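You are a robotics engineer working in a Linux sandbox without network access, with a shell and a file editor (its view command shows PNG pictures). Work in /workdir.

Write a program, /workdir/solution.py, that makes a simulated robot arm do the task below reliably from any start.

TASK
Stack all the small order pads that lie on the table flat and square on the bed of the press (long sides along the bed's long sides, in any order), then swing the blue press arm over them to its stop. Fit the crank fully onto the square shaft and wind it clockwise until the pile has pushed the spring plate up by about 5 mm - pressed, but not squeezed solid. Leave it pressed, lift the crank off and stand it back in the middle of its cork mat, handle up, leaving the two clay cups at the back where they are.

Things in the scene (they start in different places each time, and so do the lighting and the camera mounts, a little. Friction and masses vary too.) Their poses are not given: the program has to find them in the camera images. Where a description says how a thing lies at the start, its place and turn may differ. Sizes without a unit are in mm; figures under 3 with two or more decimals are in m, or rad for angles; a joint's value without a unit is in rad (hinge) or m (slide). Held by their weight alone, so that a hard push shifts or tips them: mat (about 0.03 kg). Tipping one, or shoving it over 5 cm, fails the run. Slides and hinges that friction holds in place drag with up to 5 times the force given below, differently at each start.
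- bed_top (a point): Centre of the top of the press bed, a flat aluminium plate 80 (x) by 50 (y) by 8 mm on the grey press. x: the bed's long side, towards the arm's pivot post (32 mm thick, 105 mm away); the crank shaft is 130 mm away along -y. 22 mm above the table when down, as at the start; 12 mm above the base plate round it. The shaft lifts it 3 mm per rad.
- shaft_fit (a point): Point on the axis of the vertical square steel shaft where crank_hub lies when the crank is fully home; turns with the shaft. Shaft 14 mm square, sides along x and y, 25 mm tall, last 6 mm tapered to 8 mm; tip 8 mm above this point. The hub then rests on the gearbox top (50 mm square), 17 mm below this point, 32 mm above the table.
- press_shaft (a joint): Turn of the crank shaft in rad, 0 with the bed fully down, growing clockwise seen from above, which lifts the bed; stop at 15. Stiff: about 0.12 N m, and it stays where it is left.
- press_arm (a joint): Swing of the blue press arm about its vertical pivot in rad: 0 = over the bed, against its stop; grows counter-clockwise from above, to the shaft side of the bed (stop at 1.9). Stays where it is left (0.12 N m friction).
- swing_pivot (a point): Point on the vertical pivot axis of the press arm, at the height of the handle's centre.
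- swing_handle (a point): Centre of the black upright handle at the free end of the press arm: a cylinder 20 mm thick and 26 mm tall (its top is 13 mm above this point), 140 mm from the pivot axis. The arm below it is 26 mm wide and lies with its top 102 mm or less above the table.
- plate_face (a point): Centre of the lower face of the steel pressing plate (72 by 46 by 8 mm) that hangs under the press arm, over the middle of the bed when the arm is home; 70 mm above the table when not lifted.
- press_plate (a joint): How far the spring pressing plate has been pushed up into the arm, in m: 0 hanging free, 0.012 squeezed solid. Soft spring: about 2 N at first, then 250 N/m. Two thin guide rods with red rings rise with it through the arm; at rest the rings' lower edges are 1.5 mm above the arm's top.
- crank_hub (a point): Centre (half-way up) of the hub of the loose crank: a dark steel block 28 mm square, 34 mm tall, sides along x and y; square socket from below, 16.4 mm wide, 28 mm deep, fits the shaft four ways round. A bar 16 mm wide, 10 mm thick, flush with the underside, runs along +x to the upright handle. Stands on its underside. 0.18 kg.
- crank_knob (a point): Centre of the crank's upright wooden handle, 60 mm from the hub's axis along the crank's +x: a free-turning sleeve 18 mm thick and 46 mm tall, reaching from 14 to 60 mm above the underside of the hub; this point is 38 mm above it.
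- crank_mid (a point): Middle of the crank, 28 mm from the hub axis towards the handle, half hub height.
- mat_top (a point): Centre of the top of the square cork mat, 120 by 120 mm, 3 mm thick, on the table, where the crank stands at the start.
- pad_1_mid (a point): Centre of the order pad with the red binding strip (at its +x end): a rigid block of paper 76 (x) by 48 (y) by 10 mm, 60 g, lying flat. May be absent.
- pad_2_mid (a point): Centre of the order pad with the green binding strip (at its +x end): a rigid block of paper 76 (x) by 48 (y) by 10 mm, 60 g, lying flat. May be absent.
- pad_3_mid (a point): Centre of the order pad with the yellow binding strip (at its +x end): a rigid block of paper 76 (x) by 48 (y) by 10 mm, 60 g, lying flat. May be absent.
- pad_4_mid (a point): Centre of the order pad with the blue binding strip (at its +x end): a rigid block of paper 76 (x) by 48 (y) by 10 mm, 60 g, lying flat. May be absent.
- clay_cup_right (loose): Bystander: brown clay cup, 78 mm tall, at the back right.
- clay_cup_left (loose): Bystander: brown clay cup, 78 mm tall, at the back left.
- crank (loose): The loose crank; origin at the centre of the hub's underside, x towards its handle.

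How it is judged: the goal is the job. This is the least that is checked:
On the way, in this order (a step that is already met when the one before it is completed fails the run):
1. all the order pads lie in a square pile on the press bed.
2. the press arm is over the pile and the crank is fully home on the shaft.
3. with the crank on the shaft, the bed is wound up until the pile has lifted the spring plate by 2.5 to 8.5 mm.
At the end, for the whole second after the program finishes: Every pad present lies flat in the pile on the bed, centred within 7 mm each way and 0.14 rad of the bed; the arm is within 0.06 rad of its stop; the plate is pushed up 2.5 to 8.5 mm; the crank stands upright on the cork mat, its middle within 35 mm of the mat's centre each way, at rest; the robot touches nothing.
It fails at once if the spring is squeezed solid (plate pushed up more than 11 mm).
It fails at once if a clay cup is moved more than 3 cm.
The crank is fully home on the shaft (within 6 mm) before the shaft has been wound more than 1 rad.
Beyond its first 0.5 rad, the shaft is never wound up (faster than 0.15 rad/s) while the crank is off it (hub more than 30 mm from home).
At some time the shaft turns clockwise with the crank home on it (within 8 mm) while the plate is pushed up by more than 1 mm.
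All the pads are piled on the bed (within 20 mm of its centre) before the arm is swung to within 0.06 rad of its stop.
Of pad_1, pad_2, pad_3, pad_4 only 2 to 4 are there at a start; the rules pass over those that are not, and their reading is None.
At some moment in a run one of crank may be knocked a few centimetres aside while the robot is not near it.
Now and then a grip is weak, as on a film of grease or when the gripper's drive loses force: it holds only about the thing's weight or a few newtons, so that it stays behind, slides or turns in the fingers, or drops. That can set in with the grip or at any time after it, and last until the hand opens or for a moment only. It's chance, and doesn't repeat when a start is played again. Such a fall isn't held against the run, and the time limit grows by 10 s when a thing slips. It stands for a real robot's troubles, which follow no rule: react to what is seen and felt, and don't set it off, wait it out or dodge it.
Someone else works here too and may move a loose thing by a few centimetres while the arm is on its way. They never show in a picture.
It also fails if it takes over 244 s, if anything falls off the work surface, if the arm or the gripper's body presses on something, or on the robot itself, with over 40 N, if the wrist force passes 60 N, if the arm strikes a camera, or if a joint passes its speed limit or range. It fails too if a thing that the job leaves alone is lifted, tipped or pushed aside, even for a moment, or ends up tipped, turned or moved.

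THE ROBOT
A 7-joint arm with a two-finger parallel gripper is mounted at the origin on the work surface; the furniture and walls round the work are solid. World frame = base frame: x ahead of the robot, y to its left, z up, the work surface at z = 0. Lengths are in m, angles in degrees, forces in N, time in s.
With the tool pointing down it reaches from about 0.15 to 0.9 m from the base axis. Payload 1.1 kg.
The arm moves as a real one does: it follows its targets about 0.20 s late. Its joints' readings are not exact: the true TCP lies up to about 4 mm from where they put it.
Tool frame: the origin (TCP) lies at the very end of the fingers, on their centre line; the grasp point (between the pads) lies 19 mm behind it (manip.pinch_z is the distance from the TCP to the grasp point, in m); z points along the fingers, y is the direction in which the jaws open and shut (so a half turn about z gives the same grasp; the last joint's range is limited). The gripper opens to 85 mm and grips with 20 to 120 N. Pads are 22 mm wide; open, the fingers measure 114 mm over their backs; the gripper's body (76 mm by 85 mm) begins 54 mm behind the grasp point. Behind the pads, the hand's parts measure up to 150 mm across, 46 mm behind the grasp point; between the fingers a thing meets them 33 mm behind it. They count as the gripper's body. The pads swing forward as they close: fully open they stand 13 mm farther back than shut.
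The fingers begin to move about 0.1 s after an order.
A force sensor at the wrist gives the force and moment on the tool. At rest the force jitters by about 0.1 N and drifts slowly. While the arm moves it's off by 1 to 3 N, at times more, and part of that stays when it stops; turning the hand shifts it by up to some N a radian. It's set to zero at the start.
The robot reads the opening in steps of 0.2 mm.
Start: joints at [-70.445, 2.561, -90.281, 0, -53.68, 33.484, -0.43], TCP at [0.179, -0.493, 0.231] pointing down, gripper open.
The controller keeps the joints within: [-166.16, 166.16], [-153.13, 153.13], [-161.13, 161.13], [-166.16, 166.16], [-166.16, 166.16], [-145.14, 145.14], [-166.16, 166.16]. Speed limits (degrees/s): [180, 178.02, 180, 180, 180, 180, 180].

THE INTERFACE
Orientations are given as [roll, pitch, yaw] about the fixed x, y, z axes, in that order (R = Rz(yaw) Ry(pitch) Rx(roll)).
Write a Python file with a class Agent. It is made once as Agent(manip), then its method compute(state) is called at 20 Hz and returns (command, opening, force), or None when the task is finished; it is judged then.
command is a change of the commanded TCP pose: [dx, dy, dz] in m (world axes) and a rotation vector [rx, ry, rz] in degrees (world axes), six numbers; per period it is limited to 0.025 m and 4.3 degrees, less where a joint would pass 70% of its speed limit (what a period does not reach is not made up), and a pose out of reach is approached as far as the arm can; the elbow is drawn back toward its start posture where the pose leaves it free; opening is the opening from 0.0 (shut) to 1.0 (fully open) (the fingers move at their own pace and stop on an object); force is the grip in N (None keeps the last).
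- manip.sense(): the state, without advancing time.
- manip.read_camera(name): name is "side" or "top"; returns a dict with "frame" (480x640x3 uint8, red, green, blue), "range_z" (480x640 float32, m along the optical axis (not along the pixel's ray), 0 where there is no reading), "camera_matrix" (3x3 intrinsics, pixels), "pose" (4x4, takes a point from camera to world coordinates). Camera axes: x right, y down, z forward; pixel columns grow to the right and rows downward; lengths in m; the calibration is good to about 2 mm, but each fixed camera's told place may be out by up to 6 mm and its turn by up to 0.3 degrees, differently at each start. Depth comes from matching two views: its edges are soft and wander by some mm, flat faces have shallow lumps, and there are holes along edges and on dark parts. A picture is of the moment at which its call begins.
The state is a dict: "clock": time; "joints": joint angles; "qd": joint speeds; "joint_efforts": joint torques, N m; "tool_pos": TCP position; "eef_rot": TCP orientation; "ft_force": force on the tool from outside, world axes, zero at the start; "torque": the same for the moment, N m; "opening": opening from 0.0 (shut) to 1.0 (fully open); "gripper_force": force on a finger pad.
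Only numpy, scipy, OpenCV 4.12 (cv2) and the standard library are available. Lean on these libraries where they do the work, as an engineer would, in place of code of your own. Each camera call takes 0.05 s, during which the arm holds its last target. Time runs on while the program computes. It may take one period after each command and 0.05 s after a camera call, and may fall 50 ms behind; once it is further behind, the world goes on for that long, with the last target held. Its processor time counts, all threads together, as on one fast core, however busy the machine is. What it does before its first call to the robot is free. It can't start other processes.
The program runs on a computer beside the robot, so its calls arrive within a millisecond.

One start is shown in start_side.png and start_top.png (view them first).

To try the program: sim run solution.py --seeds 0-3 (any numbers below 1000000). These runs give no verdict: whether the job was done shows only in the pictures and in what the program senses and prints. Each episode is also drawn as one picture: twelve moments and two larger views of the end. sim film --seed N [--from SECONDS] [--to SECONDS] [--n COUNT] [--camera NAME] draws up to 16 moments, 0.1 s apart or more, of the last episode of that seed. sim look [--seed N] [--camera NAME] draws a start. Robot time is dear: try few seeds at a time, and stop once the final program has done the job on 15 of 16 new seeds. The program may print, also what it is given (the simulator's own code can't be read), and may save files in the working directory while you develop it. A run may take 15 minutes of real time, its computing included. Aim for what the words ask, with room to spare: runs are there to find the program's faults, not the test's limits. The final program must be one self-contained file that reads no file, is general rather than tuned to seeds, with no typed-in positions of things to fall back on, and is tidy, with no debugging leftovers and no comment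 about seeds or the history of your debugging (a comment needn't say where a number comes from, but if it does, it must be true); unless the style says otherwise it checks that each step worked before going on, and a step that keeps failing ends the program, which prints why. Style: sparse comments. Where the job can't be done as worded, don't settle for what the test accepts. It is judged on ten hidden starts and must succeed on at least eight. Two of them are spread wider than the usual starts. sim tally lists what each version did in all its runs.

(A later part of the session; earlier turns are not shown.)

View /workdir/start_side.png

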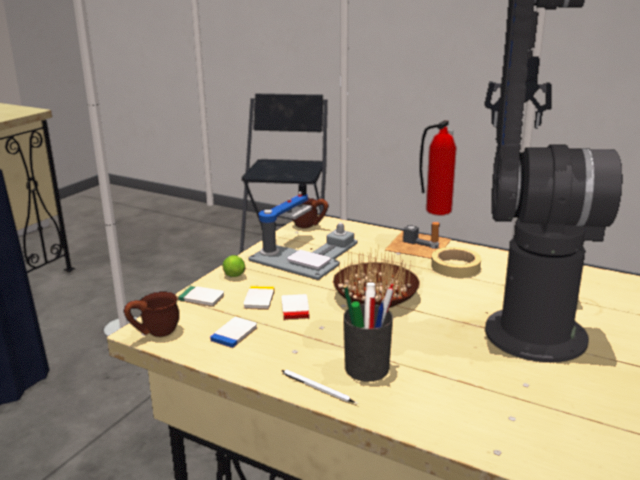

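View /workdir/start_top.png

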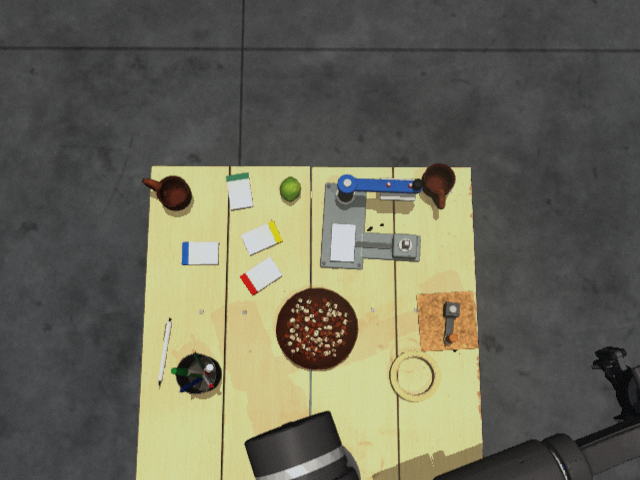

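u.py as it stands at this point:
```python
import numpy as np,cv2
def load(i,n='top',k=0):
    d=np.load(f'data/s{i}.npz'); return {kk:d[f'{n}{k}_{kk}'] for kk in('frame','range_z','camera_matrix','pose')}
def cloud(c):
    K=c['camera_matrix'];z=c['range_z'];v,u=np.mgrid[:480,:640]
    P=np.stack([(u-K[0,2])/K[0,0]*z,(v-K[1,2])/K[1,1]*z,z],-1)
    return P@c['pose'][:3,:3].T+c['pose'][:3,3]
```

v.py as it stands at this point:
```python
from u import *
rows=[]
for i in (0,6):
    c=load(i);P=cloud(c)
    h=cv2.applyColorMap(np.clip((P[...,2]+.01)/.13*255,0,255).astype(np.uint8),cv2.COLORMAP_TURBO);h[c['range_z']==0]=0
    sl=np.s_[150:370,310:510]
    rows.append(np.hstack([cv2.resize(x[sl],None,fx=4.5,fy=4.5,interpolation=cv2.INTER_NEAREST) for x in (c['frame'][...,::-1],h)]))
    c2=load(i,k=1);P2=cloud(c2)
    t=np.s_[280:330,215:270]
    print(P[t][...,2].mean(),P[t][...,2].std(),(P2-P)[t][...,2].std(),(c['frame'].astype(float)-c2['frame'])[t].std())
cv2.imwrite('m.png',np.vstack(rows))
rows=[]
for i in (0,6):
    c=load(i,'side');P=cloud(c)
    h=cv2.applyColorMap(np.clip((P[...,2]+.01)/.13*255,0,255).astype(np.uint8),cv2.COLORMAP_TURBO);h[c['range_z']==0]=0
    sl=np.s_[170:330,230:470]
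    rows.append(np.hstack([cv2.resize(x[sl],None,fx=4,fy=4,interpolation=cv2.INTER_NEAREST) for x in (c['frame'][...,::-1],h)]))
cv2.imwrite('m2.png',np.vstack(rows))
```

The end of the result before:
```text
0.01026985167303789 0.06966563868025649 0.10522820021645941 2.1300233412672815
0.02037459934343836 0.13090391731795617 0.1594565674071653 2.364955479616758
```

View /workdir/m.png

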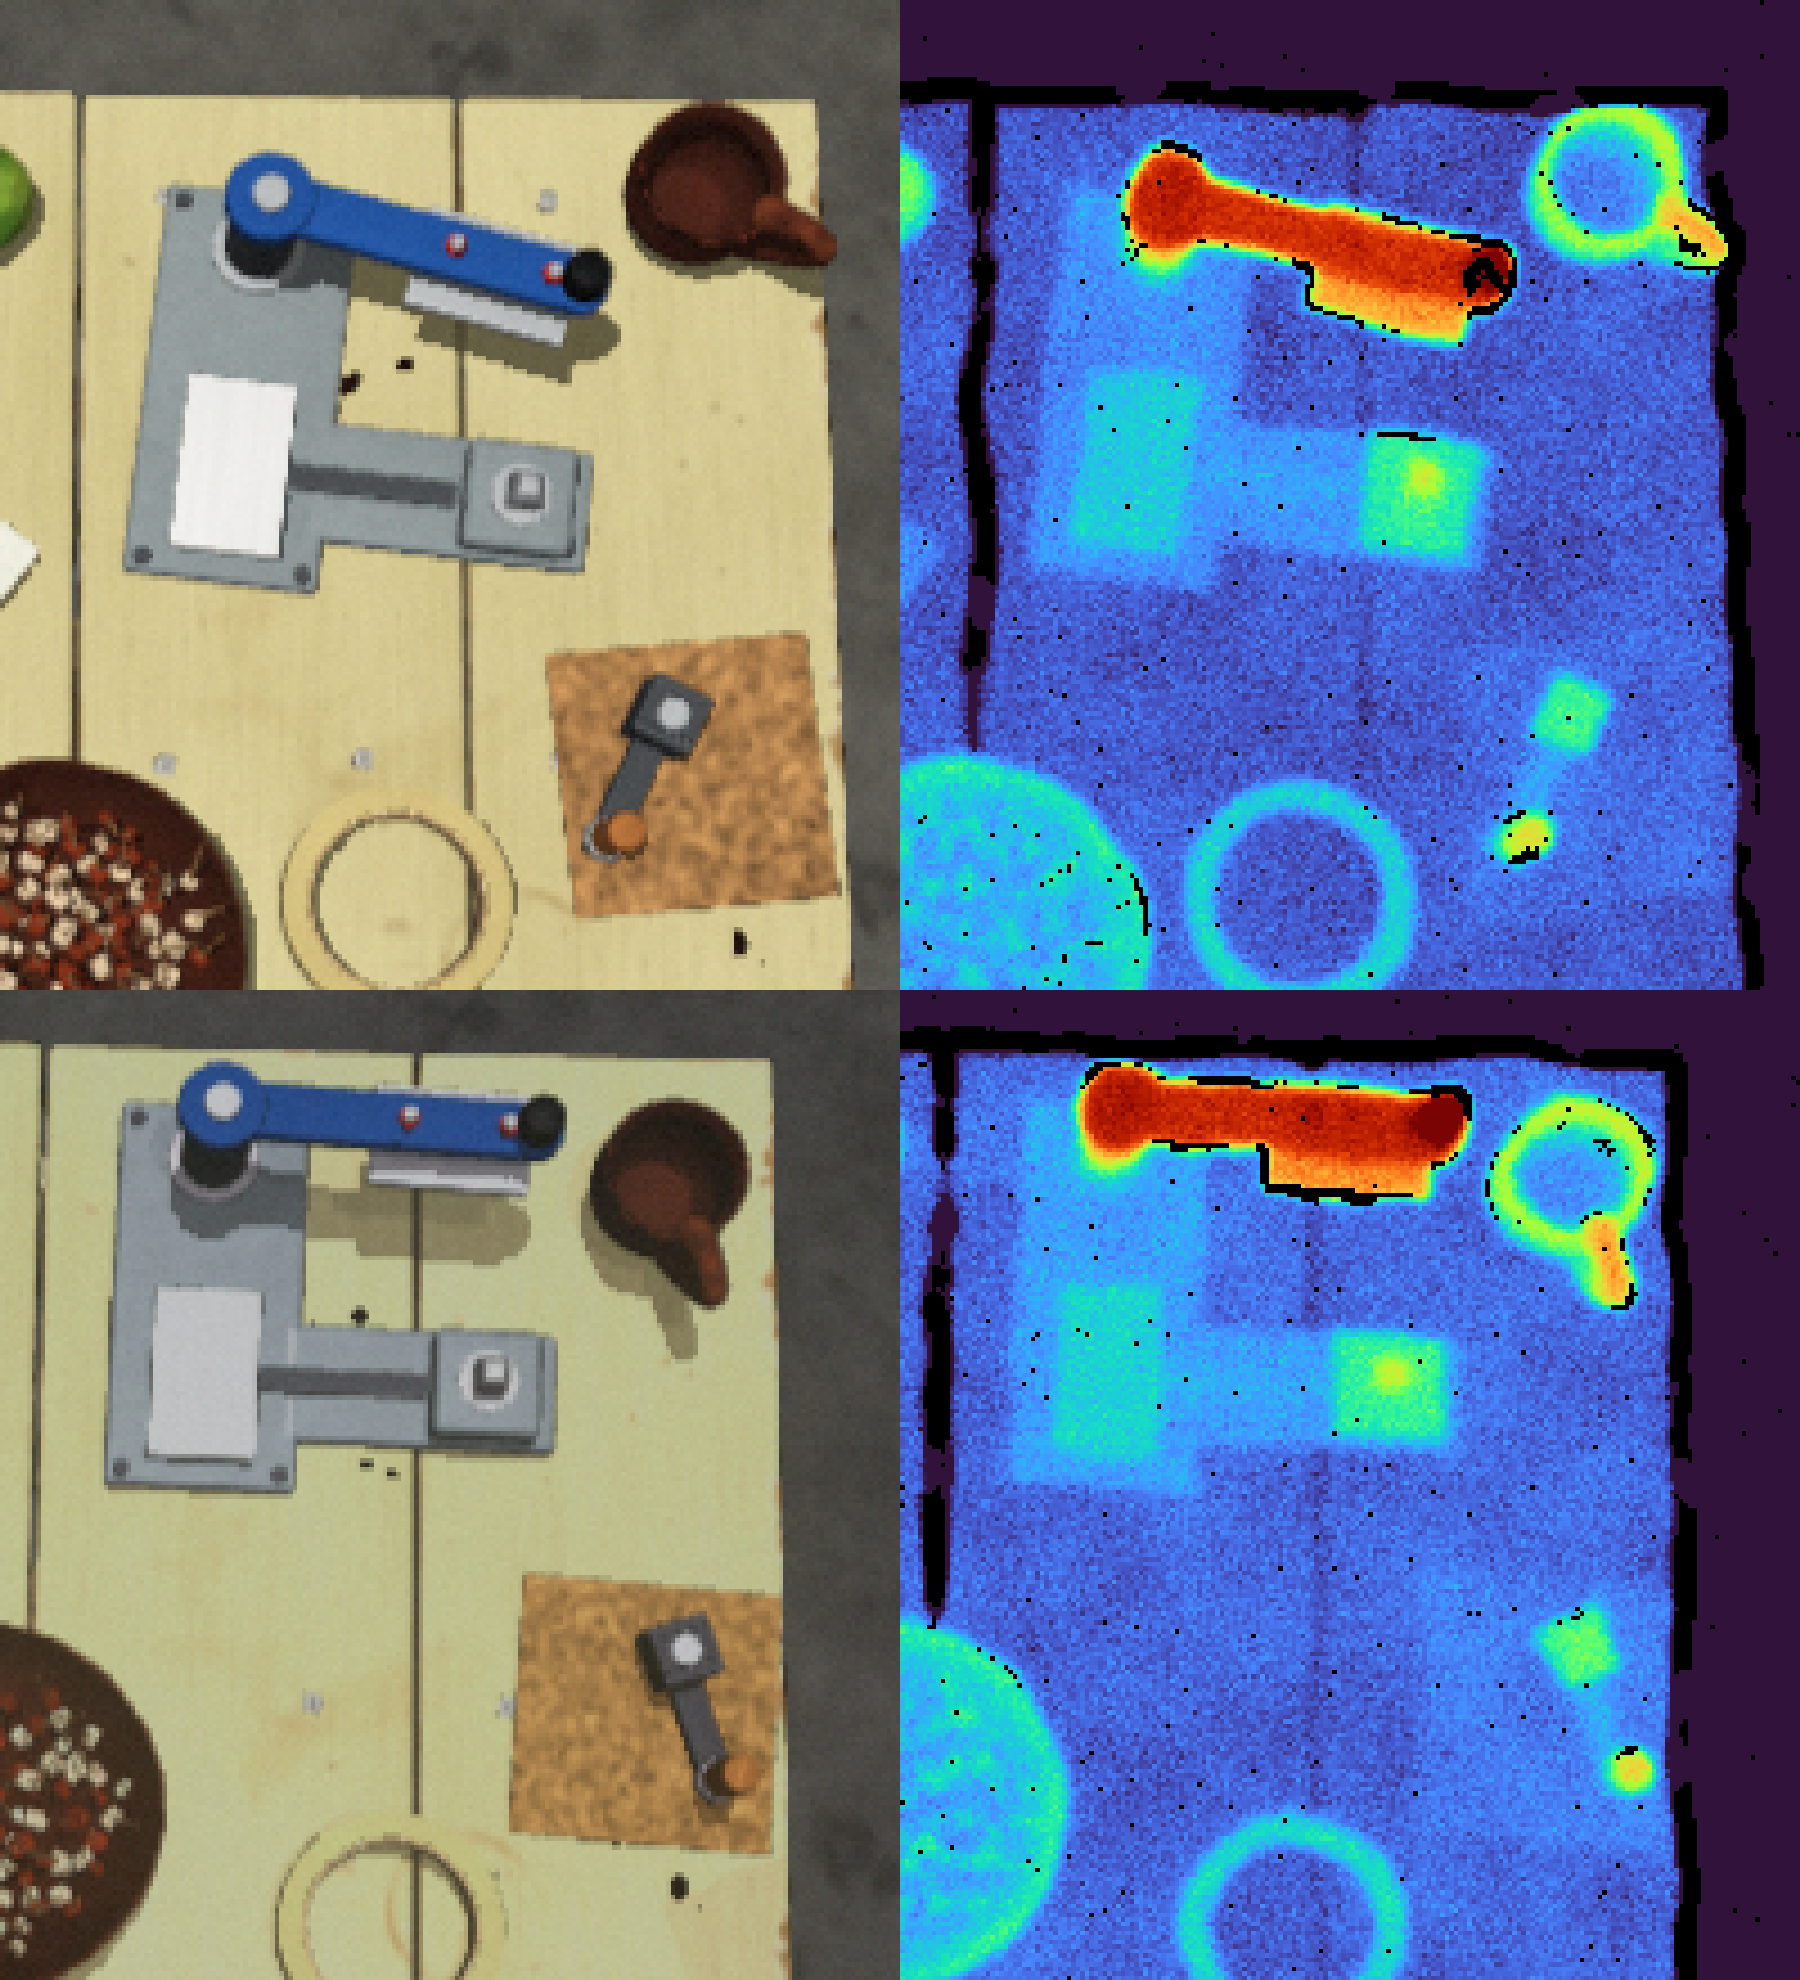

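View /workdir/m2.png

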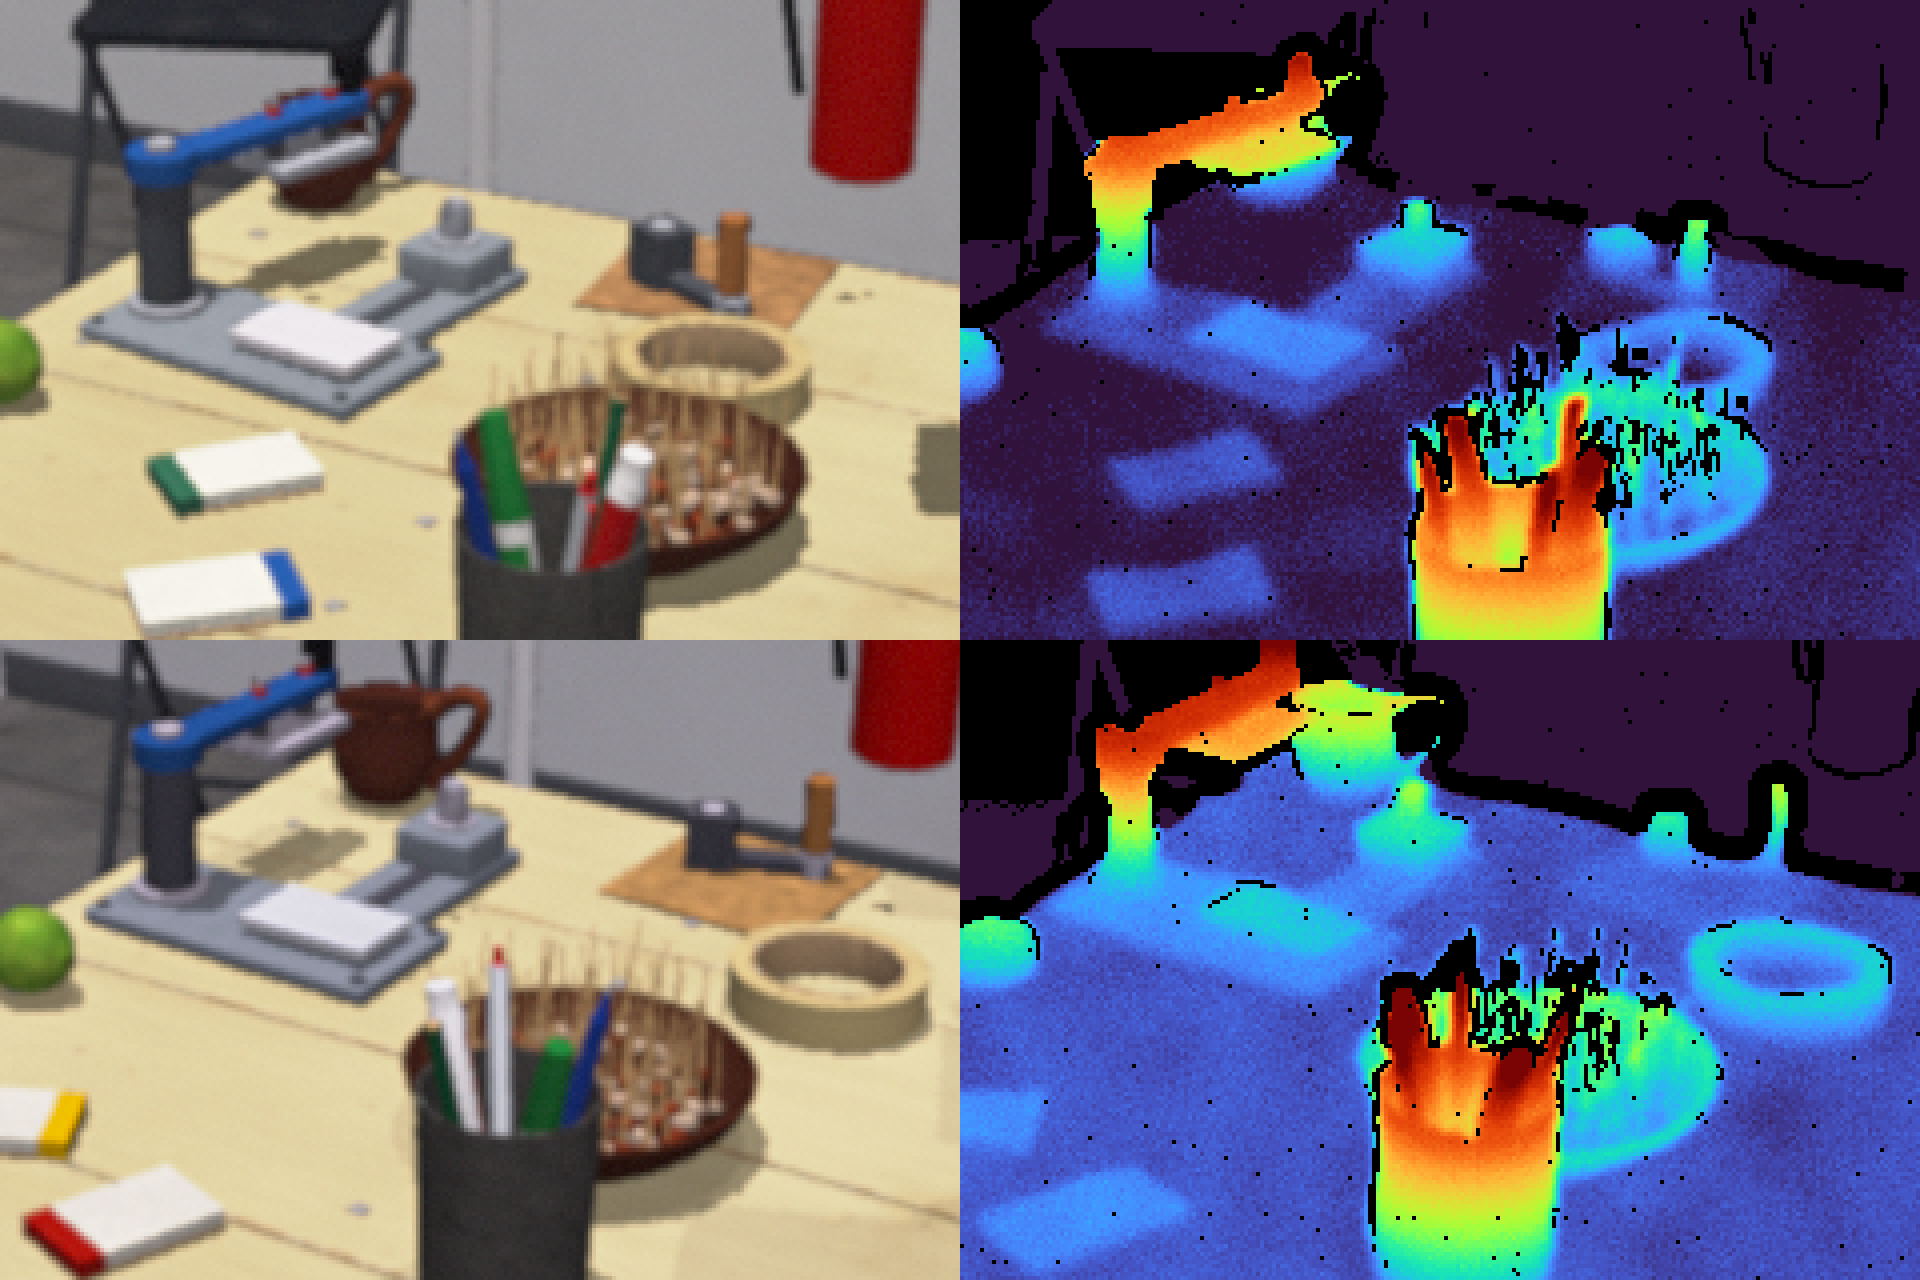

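```bash
cd /workdir; cat > v.py <<'E'
from u import *
def level(c):
    P=cloud(c);ok=(c['range_z']>0)&(abs(P[...,2])<.02)&(P[...,0]>.15)
    Q=P[ok][::7]
    m=np.ones(len(Q),bool)
    for t in(.008,.004,.003,.003):
        A=np.c_[Q[:,:2]-[.45,0],np.ones(len(Q))];w=np.linalg.lstsq(A[m],Q[m,2],rcond=None)[0];r=Q[:,2]-A@w;m=abs(r)<t
    return w,r[m].std(),Q[m].min(0),Q[m].max(0)
for i in range(12):
    print(i,[np.round(x,4) for x in level(load(i))],np.round(level(load(i,'side'))[0],4))
def rect(c,z,x0,x1,y0,y1,s):
    X,Y=np.meshgrid(np.arange(x1,x0,-s),np.arange(y1,y0,-s),indexing='ij')
    P=(np.stack([X,Y,0*X+z],-1)-c['pose'][:3,3])@c['pose'][:3,:3];K=c['camera_matrix']
    return cv2.remap(c['frame'][...,::-1].copy(),(P[...,0]/P[...,2]*K[0,0]+K[0,2]).astype('f'),(P[...,1]/P[...,2]*K[1,1]+K[1,2]).astype('f'),cv2.INTER_CUBIC)
c=load(4);w=level(c)[0]
cv2.imwrite('m.png',np.hstack([rect(c,z+w[2],.3,.75,-.35,.05,.0005) for z in(.01,.102)]))
E
python3 v.py
```

View /workdir/m.png

```text
0 [array([ 0.0004, -0.0009,  0.0039]), np.float64(0.0016), array([ 0.15  , -0.3288,  0.0006]), array([0.6584, 0.3601, 0.0072])] [-0.0016 -0.0026 -0.0078]
1 [array([-0.0019,  0.0029, -0.0032]), np.float64(0.0016), array([ 0.15  , -0.3227, -0.0072]), array([0.6499, 0.3668, 0.0011])] [-0.0011 -0.0019 -0.0008]
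2 [array([0.0038, 0.0023, 0.0035]), np.float64(0.0016), array([ 0.15  , -0.3284, -0.0011]), array([0.6596, 0.361 , 0.008 ])] [ 0.0056  0.0009 -0.0057]
3 [array([-0.0011, -0.0048,  0.0036]), np.float64(0.0016), array([ 0.15  , -0.3359, -0.0009]), array([0.655 , 0.3543, 0.0084])] [-0.0021 -0.0023  0.0049]
4 [array([-0.0024, -0.0014, -0.0061]), np.float64(0.0017), array([ 0.15  , -0.33  , -0.0099]), array([ 0.6485,  0.3606, -0.0021])] [ 0.0001 -0.0023 -0.0083]
5 [array([-0.0011, -0.0002, -0.002 ]), np.float64(0.0017), array([ 0.15  , -0.3311, -0.0052]), array([0.6532, 0.3599, 0.0013])] [ 0.0014 -0.0008 -0.0007]
6 [array([ 0.0032, -0.0036,  0.0061]), np.float64(0.0017), array([ 0.1501, -0.5781,  0.0011]), array([0.6563, 0.3572, 0.0106])] [0.0031 0.0005 0.0022]
7 [array([ 0.007 ,  0.0004, -0.0009]), np.float64(0.0016), array([ 0.15  , -0.3299, -0.0059]), array([0.6599, 0.36  , 0.0034])] [ 0.0005 -0.001   0.0006]
8 [array([-0.0011, -0.0009,  0.0016]), np.float64(0.0016), array([ 0.1501, -0.3339, -0.0018]), array([0.6543, 0.3576, 0.0051])] [-0.0029 -0.0032  0.0026]
9 [array([ 0.0022, -0.0013, -0.0004]), np.float64(0.0016), array([ 0.1501, -0.3273, -0.0043]), array([0.6616, 0.3639, 0.0033])] [ 0.0005 -0.0022 -0.0083]
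10 [array([ 0.001 ,  0.0032, -0.0024]), np.float64(0.0016), array([ 0.15  , -0.3354, -0.0067]), array([0.6554, 0.3616, 0.0017])] [ 0.0002 -0.0015 -0.0031]
11 [array([-0.0026, -0.0016,  0.0031]), np.float64(0.0016), array([ 0.15  , -0.3301, -0.0009]), array([0.6462, 0.3566, 0.0073])] [ 0.0006 -0.0002  0.0036]
```

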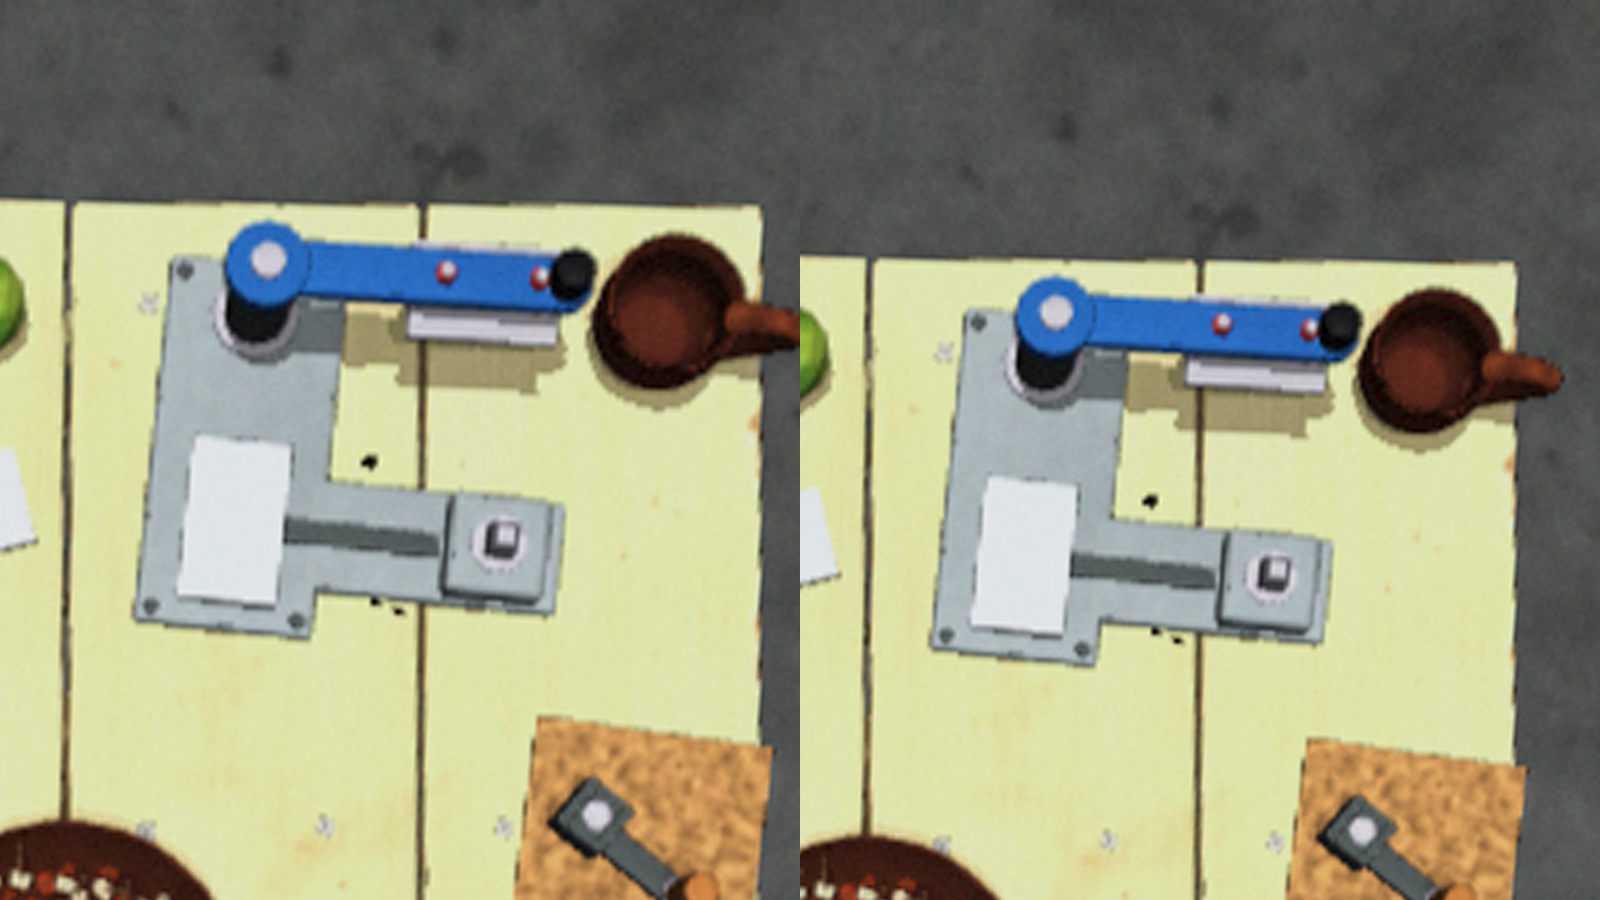

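```bash
cd /workdir; cat > p1.py <<'E'
"""Pile the order pads in the press, close it, wind it tight and put the crank back."""
from dataclasses import dataclass

import cv2
import numpy as np
from scipy import ndimage, optimize
from scipy.spatial.transform import Rotation

cv2.setNumThreads(1)

MM = 0.001
DT = 0.05
UP = np.array([0.0, 0.0, 1.0])

PAD_L, PAD_W, PAD_T = 76 * MM, 48 * MM, 10 * MM
BASE_Z, BED_Z, GEARBOX_Z, SHAFT_TIP_Z = 10 * MM, 22 * MM, 32 * MM, 57 * MM
PLATE_Z, ARM_Z, HANDLE_TOP_Z = 70 * MM, 102 * MM, 128 * MM
PIVOT, SHAFT = (105 * MM, 0.0), (0.0, -130 * MM)
ARM_R, HANDLE_W = 140 * MM, 20 * MM
SHAFT_W, SOCKET_W = 14 * MM, 16.4 * MM
HUB_W, HUB_H = 28 * MM, 34 * MM
CRANK_R, CRANK_MID, KNOB_W, KNOB_H = 60 * MM, 28 * MM, 18 * MM, 60 * MM
MAT_W, MAT_T = 120 * MM, 3 * MM
LIFT_PER_RAD, WANTED_LIFT = 3 * MM, 5 * MM


class Failure(Exception):
    """A step cannot be completed."""


# ---------------------------------------------------------------- geometry

def wrap(angle, period=2 * np.pi):
    return (angle + period / 2) % period - period / 2


def heading(angle):
    return np.array([np.cos(angle), np.sin(angle), 0.0])


def bearing(vector):
    return float(np.arctan2(vector[1], vector[0]))


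def at_height(point, z):
    return np.array([point[0], point[1], z])


def span(a, b):
    return float(np.hypot(a[0] - b[0], a[1] - b[1]))


def grid(xs, ys, z):
    """All combinations of xs and ys at height z, from mm to m."""
    return np.array([(x, y, z) for x in xs for y in ys], float) * MM


@dataclass
class Pose:
    """Upright frame: origin and turn about the vertical."""
    pos: np.ndarray
    yaw: float

    @property
    def axes(self):
        c, s = np.cos(self.yaw), np.sin(self.yaw)
        return np.array([[c, s, 0.0], [-s, c, 0.0], [0.0, 0.0, 1.0]])

    def world(self, local):
        return self.pos + np.asarray(local) @ self.axes

    def local(self, world):
        return (np.asarray(world) - self.pos) @ self.axes.T


def edge(start, end, top, bottom=None):
    """Outline rows (x, y, top z, bottom z, outward normal) of a counter-clockwise edge."""
    start, end = np.array(start, float), np.array(end, float)
    length = np.linalg.norm(end - start)
    along = (end - start) / length
    steps = np.linspace(3 * MM, length - 3 * MM, int(length / (2 * MM)))
    rest = (top, top if bottom is None else bottom, along[1], -along[0])
    return np.array([(*(start + s * along), *rest) for s in steps])


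def rectangle(length, width, top, bottom=None, centre=(0.0, 0.0)):
    corners = np.array([(1, -1), (1, 1), (-1, 1), (-1, -1)]) * (length / 2, width / 2) + centre
    return np.vstack([edge(corners[i - 1], corners[i], top, bottom) for i in range(4)])


def circle(radius, z, centre=(0.0, 0.0), count=32):
    normals = [heading(a)[:2] for a in np.linspace(0, 2 * np.pi, count, endpoint=False)]
    return np.array([(*(radius * n + centre), z, z, *n) for n in normals])


# -------------------------------------------------------------- perception

class View:
    """Averaged pictures of one camera, levelled on the table and shifted into the arm's frame."""

    def __init__(self, shots, pose=None):
        self.rgb = np.mean([s["frame"] for s in shots], axis=0, dtype=np.float32)
        self.matrix = np.asarray(shots[0]["camera_matrix"], float)
        depths = np.array([s["range_z"] for s in shots])
        seen = (depths > 0).sum(axis=0, dtype=np.float32)
        depth = depths.sum(axis=0) / np.where(seen > 0, seen, np.nan)
        rows, cols = np.indices(depth.shape, dtype=np.float32)
        (fx, _, cx), (_, fy, cy) = self.matrix[:2].tolist()
        points = np.dstack([(cols - cx) / fx * depth, (rows - cy) / fy * depth, depth])
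        self.pose = self.levelled(np.array(shots[0]["pose"]), points) if pose is None else pose
        self.cloud = cv2.transform(points, self.pose[:3])
        self.height = np.ascontiguousarray(self.cloud[..., 2])
        self.hsv = cv2.cvtColor(self.rgb, cv2.COLOR_RGB2HSV)

    @staticmethod
    def levelled(pose, points):
        table = points[::3, ::3].reshape(-1, 3) @ pose[:3, :3].T + pose[:3, 3]
        table = table[np.abs(table[:, 2]) < 20 * MM]
        centre = table.mean(axis=0)
        terms = np.c_[table[:, :2] - centre[:2], np.ones(len(table))]
        plane = np.array([0.0, 0.0, np.median(table[:, 2])])
        for band in (6 * MM, 4 * MM, 3 * MM, 3 * MM):
            near = np.abs(table[:, 2] - terms @ plane) < band
            plane = np.linalg.lstsq(terms[near], table[near, 2], rcond=None)[0]
        turn = Rotation.from_rotvec([-plane[1], plane[0], 0.0]).as_matrix()
        pose[:3, :3] = turn @ pose[:3, :3]
        pose[:3, 3] = turn @ (pose[:3, 3] - at_height(centre, plane[2])) + at_height(centre, 0.0)
        return pose

    def project(self, points):
        local = (np.asarray(points) - self.pose[:3, 3]) @ self.pose[:3, :3]
        return (local / local[..., 2:] @ self.matrix.T)[..., :2]

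    def unproject(self, mask, z):
        """Where the rays through the masked pixels meet the level z."""
        rows, cols = np.nonzero(mask)
        rays = np.c_[cols, rows, np.ones(len(rows))] @ np.linalg.inv(self.matrix).T @ self.pose[:3, :3].T
        return self.pose[:3, 3] + rays * (z - self.pose[2, 3]) / rays[:, 2:]

    def sample(self, image, points):
        pixels = self.project(points).astype(np.float32)
        values = cv2.remap(image, pixels.reshape(-1, pixels.shape[-2], 2), None, cv2.INTER_LINEAR)
        return values.reshape(pixels.shape[:-1] + image.shape[2:])

    def level_at(self, points):
        """Median measured height at the pixels that show the points."""
        heights = self.sample(self.height, points)
        heights = heights[np.isfinite(heights)]
        return float(np.median(heights)) if len(heights) else np.nan

    def fit(self, pose, outline, reaches=(5 * MM, 3 * MM, 2.5 * MM, 2.5 * MM)):
        """Move a pose in the plane until the outline lies on the colour edges."""
        for reach in reaches:
            normals = np.c_[outline[:, 4:], np.zeros(len(outline))] @ pose.axes
            points = pose.world(outline[:, :3])
            facing = np.sum((self.pose[:3, 3] - points) * normals, axis=1) > 0
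            points[facing] = pose.world(outline[facing][:, [0, 1, 3]])
            steps = np.linspace(-reach, reach, 21)
            line = points[:, None] + steps[:, None] * normals[:, None]
            jump = self.sample(self.rgb, line + MM * normals[:, None]) \
                - self.sample(self.rgb, line - MM * normals[:, None])
            strength = np.linalg.norm(jump, axis=2).astype(float) + 1e-3
            offsets = strength ** 6 @ steps / np.sum(strength ** 6, axis=1)
            weights = np.sqrt(np.minimum(strength.max(axis=1) / 40, 1.0))
            slopes = np.c_[normals[:, :2], np.cross(points - pose.pos, normals)[:, 2]]
            dx, dy, turn = optimize.least_squares(
                lambda d: weights * (slopes @ d - offsets) / MM, np.zeros(3),
                jac=lambda d: weights[:, None] * slopes / MM, loss="soft_l1", f_scale=0.5,
                x_scale=[MM, MM, 0.02], ftol=1e-3).x
            pose = Pose(pose.pos + (dx, dy, 0.0), pose.yaw + turn)
        return pose


def blobs(mask, smallest):
    """Connected parts of a mask, largest first."""
    count, labels, stats, _ = cv2.connectedComponentsWithStats(mask.astype(np.uint8))
    areas = stats[:, cv2.CC_STAT_AREA]
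    return [labels == i for i in sorted(range(1, count), key=lambda i: -areas[i]) if areas[i] >= smallest]


def box_of(points):
    """Pose (x along the longer side), length and width of the smallest box round level points."""
    centre, (a, b), degrees = cv2.minAreaRect(points[:, :2].astype(np.float32))
    yaw = np.radians(degrees if a >= b else degrees + 90)
    return Pose(at_height(centre, points[0, 2]), yaw), max(a, b), min(a, b)


def find_press_arm(view):
    """Pose at the foot of the pivot, x towards the arm's handle."""
    hue, saturation, _ = cv2.split(view.hsv)
    blue = (np.abs(hue - 218) < 22) & (saturation > 0.5) & ~(np.abs(view.height - ARM_Z) > 30 * MM)
    for blob in blobs(blue, 400)[:1]:
        box, length, _ = box_of(view.unproject(blob, ARM_Z))
        depth = cv2.distanceTransform(ndimage.binary_fill_holes(blob).astype(np.uint8), cv2.DIST_L2, 5)
        pivot = view.unproject(depth > 0.85 * depth.max(), ARM_Z).mean(axis=0)
        if length > 0.8 * ARM_R:
            outline = np.vstack([
                circle(8 * MM, ARM_Z + 2 * MM),
                edge((25 * MM, -13 * MM), (125 * MM, -13 * MM), ARM_Z - 2 * MM, ARM_Z - 12 * MM),
                edge((125 * MM, 13 * MM), (25 * MM, 13 * MM), ARM_Z - 2 * MM, ARM_Z - 12 * MM)])
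            return view.fit(Pose(at_height(pivot, 0.0), bearing(box.pos - pivot)), outline)
    raise Failure("the blue press arm is not in sight")


def find_press(view):
    """Pose on the table under the middle of the empty bed."""
    pivot = find_press_arm(view).pos
    relief = np.vstack([grid(range(-32, 33, 8), range(-18, 19, 6), 22),
                        grid(range(-18, 19, 6), (-148, -142, -118, -112), 32),
                        grid(range(-32, 33, 8), (-34, 34), 10), grid(range(-32, 33, 8), (54, -170), 0)])
    poses = [Pose(pivot - PIVOT[0] * heading(a), a) for a in np.radians(np.arange(0, 360, 1.5))]
    errors = np.abs(view.sample(view.height, np.array([p.world(relief) for p in poses])) - relief[:, 2])
    misfit = np.fmin(errors, 10 * MM).mean(axis=1)
    if misfit.min() > 5 * MM:
        raise Failure("the bed and the gearbox of the press are not in sight")
    outline = np.vstack([rectangle(80 * MM, 50 * MM, BED_Z), circle(8 * MM, ARM_Z + 2 * MM, PIVOT),
                         circle(13 * MM, GEARBOX_Z, SHAFT)])
    return view.fit(poses[int(np.argmin(misfit))], outline)


def find_mat(view):
    hue, saturation, _ = cv2.split(cv2.GaussianBlur(view.hsv, (3, 3), 0))
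    cork = (np.abs(hue - 27) < 13) & (saturation > 0.42) & (np.abs(view.height - MAT_T) < 8 * MM)
    cork = cv2.morphologyEx(cork.astype(np.uint8), cv2.MORPH_OPEN, np.ones((3, 3), np.uint8))
    cork = cv2.morphologyEx(cork, cv2.MORPH_CLOSE, np.ones((13, 13), np.uint8))
    for blob in blobs(cork, 1200):
        box, length, width = box_of(view.unproject(blob, MAT_T))
        if length < 1.2 * MAT_W and width > 0.8 * MAT_W:
            return view.fit(box, rectangle(MAT_W, MAT_W, MAT_T), (10 * MM, 5 * MM, 3 * MM))
    return None


def find_crank(view):
    """Pose of the underside of the hub, if the crank stands upright and in sight."""
    value, saturation = view.hsv[..., 2], view.hsv[..., 1]
    surround = cv2.morphologyEx(value, cv2.MORPH_OPEN, np.ones((11, 11), np.uint8))
    caps = (value > 1.6 * surround) & (value > 90) & (saturation < 0.25) \
        & (view.height > 22 * MM) & (view.height < 85 * MM)
    steel = np.vstack([grid((-11, 11), (-10, 0, 10), 34), grid((0,), (-11, 11), 34),
                       grid(range(22, 43, 5), (-4, 0, 4), 10)])
    wood = grid((56, 60, 64), (-4, 0, 4), 60)
    best, found = 0.75, None
    for blob in blobs(caps, 18):
        top = np.nanmedian(view.height[blob])
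        centre = view.unproject(blob, top).mean(axis=0)
        poses = [Pose(centre - HUB_H * UP, a) for a in np.radians(np.arange(0, 360, 3))]
        on_steel = view.sample(view.rgb, np.array([p.world(steel) for p in poses]))
        on_wood = view.sample(view.rgb, np.array([p.world(wood) for p in poses]))
        knob_z = view.sample(view.height, np.array([p.world(wood) for p in poses]))
        dark = (on_steel.max(axis=2) < 0.62 * value[blob].mean()) & (on_steel[..., 0] < 1.4 * on_steel[..., 2])
        knob = (on_wood[..., 0] > 1.6 * on_wood[..., 2]) & ~(np.abs(knob_z - top - 20 * MM) > 18 * MM)
        score = ndimage.uniform_filter1d(0.65 * dark.mean(axis=1) + 0.35 * knob.mean(axis=1), 3, mode="wrap")
        if score.max() > best:
            best, found = score.max(), poses[int(np.argmax(score))]
    if found is None:
        return None
    for rest in (MAT_T, GEARBOX_Z):
        if abs(found.pos[2] - rest) < 5 * MM:
            ray = found.pos + HUB_H * UP - view.pose[:3, 3]
            found.pos += ray * (rest - found.pos[2]) / ray[2]
    outline = np.vstack([circle(7 * MM, HUB_H, count=48), rectangle(HUB_W, HUB_W, HUB_H, 0.0),
                         edge((16 * MM, -8 * MM), (50 * MM, -8 * MM), 10 * MM, 0.0),
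                         edge((50 * MM, 8 * MM), (16 * MM, 8 * MM), 10 * MM, 0.0),
                         circle(KNOB_W / 2, KNOB_H, (CRANK_R, 0.0))])
    return view.fit(found, outline, (3 * MM, 2.5 * MM, 2 * MM))


STRIP_HUES = {"red": (0, 16), "yellow": (52, 16), "green": (148, 28), "blue": (215, 22)}


def strip_mask(view, colour):
    hue, saturation, value = cv2.split(view.hsv)
    centre, spread = STRIP_HUES[colour]
    vivid = 0.68 if colour in ("red", "yellow") else 0.36
    return (np.abs(wrap(hue - centre, 360)) < spread) & (saturation > vivid) & (value > 45)


def find_pads(view):
    """Pose of the top face of each pad in sight, x towards its strip, by colour."""
    paper = grid(range(-32, 19, 5), range(-18, 19, 6), 0)
    pads = {}
    for colour in STRIP_HUES:
        best = 0.7
        for blob in blobs(strip_mask(view, colour) & ~(view.height > 80 * MM), 45):
            level = np.nan_to_num(np.median(np.nan_to_num(view.height[blob], nan=PAD_T)))
            strip, length, width = box_of(view.unproject(blob, level))
            if not (36 * MM < length < 60 * MM and width < 22 * MM):
                continue
            for yaw in (strip.yaw - np.pi / 2, strip.yaw + np.pi / 2):
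                pose = Pose(strip.pos - 32 * MM * heading(yaw), yaw)
                _, saturation, value = view.sample(view.hsv, pose.world(paper)).T
                white = np.mean((saturation < 0.2) & (value > 80))
                top = view.level_at(pose.world(paper))
                score = white + value.mean() / 1000
                if white > 0.7 and top > PAD_T / 2 and score > best:
                    best, pads[colour] = score, (blob, yaw, top)
    for colour, (blob, yaw, top) in pads.items():
        rests = np.r_[PAD_T, BED_Z + PAD_T * np.arange(1, 5)]
        rest = rests[np.argmin(np.abs(rests - top))]
        top = rest if abs(rest - top) < 3.5 * MM else top
        strip = box_of(view.unproject(blob, top))[0]
        pads[colour] = view.fit(Pose(strip.pos - 32 * MM * heading(yaw), yaw),
                                rectangle(PAD_L, PAD_W, 0.0, -PAD_T / 2))
    return pads
E
cat > t.py <<'E'
from p1 import *
from u import load
import time,sys
def draw(im,v,pose,ol,S,o,col=(255,0,255)):
    for p in v.project(pose.world(ol[:,:3])): cv2.circle(im,tuple(np.round((p+.5-o)*S-.5).astype(int)),1,col,-1)
ims=[]
for i in range(12):
    t=time.process_time()
    v=View([load(i,k=k) for k in range(2)]);t1=time.process_time()
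    pr=find_press(v);arm=find_press_arm(v);mat=find_mat(v);cr=find_crank(v);pads=find_pads(v)
    print(i,'%.2f %.2f'%(t1-t,time.process_time()-t1),np.round(pr.pos,4),round(pr.yaw,3),'piv',np.round(pr.local(arm.pos)*1e3,1),'arm',round(wrap(arm.yaw-pr.yaw-np.pi),3),'crank',cr and np.round(mat.local(cr.world([.028,0,0]))*1e3,1),{k:round(p.pos[2],4) for k,p in pads.items()})
    S=2.5;o=np.array([140,150]);im=cv2.resize(v.rgb[150:380,140:510,::-1],None,fx=S,fy=S,interpolation=cv2.INTER_CUBIC).clip(0,255).astype(np.uint8)
    draw(im,v,pr,np.vstack([rectangle(.08,.05,BED_Z),circle(.013,GEARBOX_Z,SHAFT),rectangle(.008,.008,.057,centre=SHAFT)])[::2],S,o)
    draw(im,v,arm,circle(.01,.128,(.14,0))[::2],S,o)
    if mat:draw(im,v,mat,rectangle(.12,.12,0)[::3],S,o)
    if cr:draw(im,v,cr,np.vstack([rectangle(.028,.028,.034),circle(.009,.06,(.06,0))])[::2],S,o,(0,255,0))
    for p in pads.values():draw(im,v,p,rectangle(PAD_L,PAD_W,0)[::2],S,o)
    ims.append(im)
cv2.imwrite('m.png',np.vstack([np.hstack(ims[i:i+2]) for i in (0,2,4)]))
cv2.imwrite('m2.png',np.vstack([np.hstack(ims[i:i+2]) for i in (6,8,10)]))
E
python3 t.py
```

View /workdir/m.png

```text
0 0.85 0.40 [ 0.4787 -0.0553  0.    ] 6.162 piv [1.058e+02 1.000e-01 0.000e+00] arm 1.387 crank [ 1.8 25.4  0. ] {'yellow': np.float64(0.01), 'green': np.float64(0.01), 'blue': np.float64(0.01)}
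1 1.15 0.18 [ 4.586e-01 -3.000e-04  0.000e+00] 0.107 piv [105.9  -0.    0. ] arm 1.614 crank [-10.4  -1.7   0. ] {'red': np.float64(0.01), 'blue': np.float64(0.01)}
2 0.35 0.18 [ 0.4855 -0.0682  0.    ] 6.181 piv [105.8   0.2   0. ] arm 1.71 crank [  2.3 -13.8   0. ] {'red': np.float64(0.01), 'yellow': np.float64(0.01), 'green': np.float64(0.01)}
3 0.08 0.18 [ 0.4246 -0.021   0.    ] 0.019 piv [105.5   0.2   0. ] arm 1.627 crank [-0.6 21.   0. ] {'red': np.float64(0.01), 'yellow': np.float64(0.01)}
4 0.31 0.21 [ 0.4884 -0.0666  0.    ] 6.175 piv [105.8  -0.    0. ] arm 1.6 crank [ 4.  -5.2  0. ] {'red': np.float64(0.01), 'yellow': np.float64(0.01), 'green': np.float64(0.01), 'blue': np.float64(0.01)}
5 0.09 0.19 [ 0.484  -0.0203  0.    ] 6.229 piv [105.6   0.    0. ] arm 1.55 crank [-3.1 -1.9  0. ] {'red': np.float64(0.01), 'yellow': np.float64(0.01), 'green': np.float64(0.01), 'blue': np.float64(0.01)}
6 0.29 0.17 [ 0.4948 -0.0644  0.    ] 6.258 piv [105.6  -0.2   0. ] arm 1.522 crank [-21.5  -1.3   0. ] {'red': np.float64(0.01), 'yellow': np.float64(0.01)}
7 0.08 0.20 [ 0.5104 -0.0575  0.    ] 6.219 piv [106.6  -0.2   0. ] arm 1.298 crank [6.4 6.9 0. ] {'red': np.float64(0.01), 'green': np.float64(0.01), 'blue': np.float64(0.01)}
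8 0.08 0.18 [ 0.4554 -0.0078  0.    ] 0.064 piv [105.6   0.2   0. ] arm 1.483 crank [16.3  6.1  0. ] {'red': np.float64(0.01), 'yellow': np.float64(0.01)}
9 0.09 0.22 [ 0.5146 -0.0671  0.    ] 0.067 piv [108.8  -0.9   0. ] arm 1.43 crank [ -7.3 -11.7   0. ] {'red': np.float64(0.01), 'yellow': np.float64(0.01), 'green': np.float64(0.01), 'blue': np.float64(0.01)}
10 0.04 0.17 [ 0.4828 -0.0509  0.    ] 6.194 piv [106.1   0.2   0. ] arm 1.73 crank [-3.2 16.3  0. ] {'red': np.float64(0.01), 'yellow': np.float64(0.01)}
11 0.06 0.19 [ 0.4952 -0.0324  0.    ] 6.168 piv [105.6  -0.    0. ] arm 1.75 crank [-2.5 -2.5  0. ] {'red': np.float64(0.01), 'yellow': np.float64(0.01)}
```

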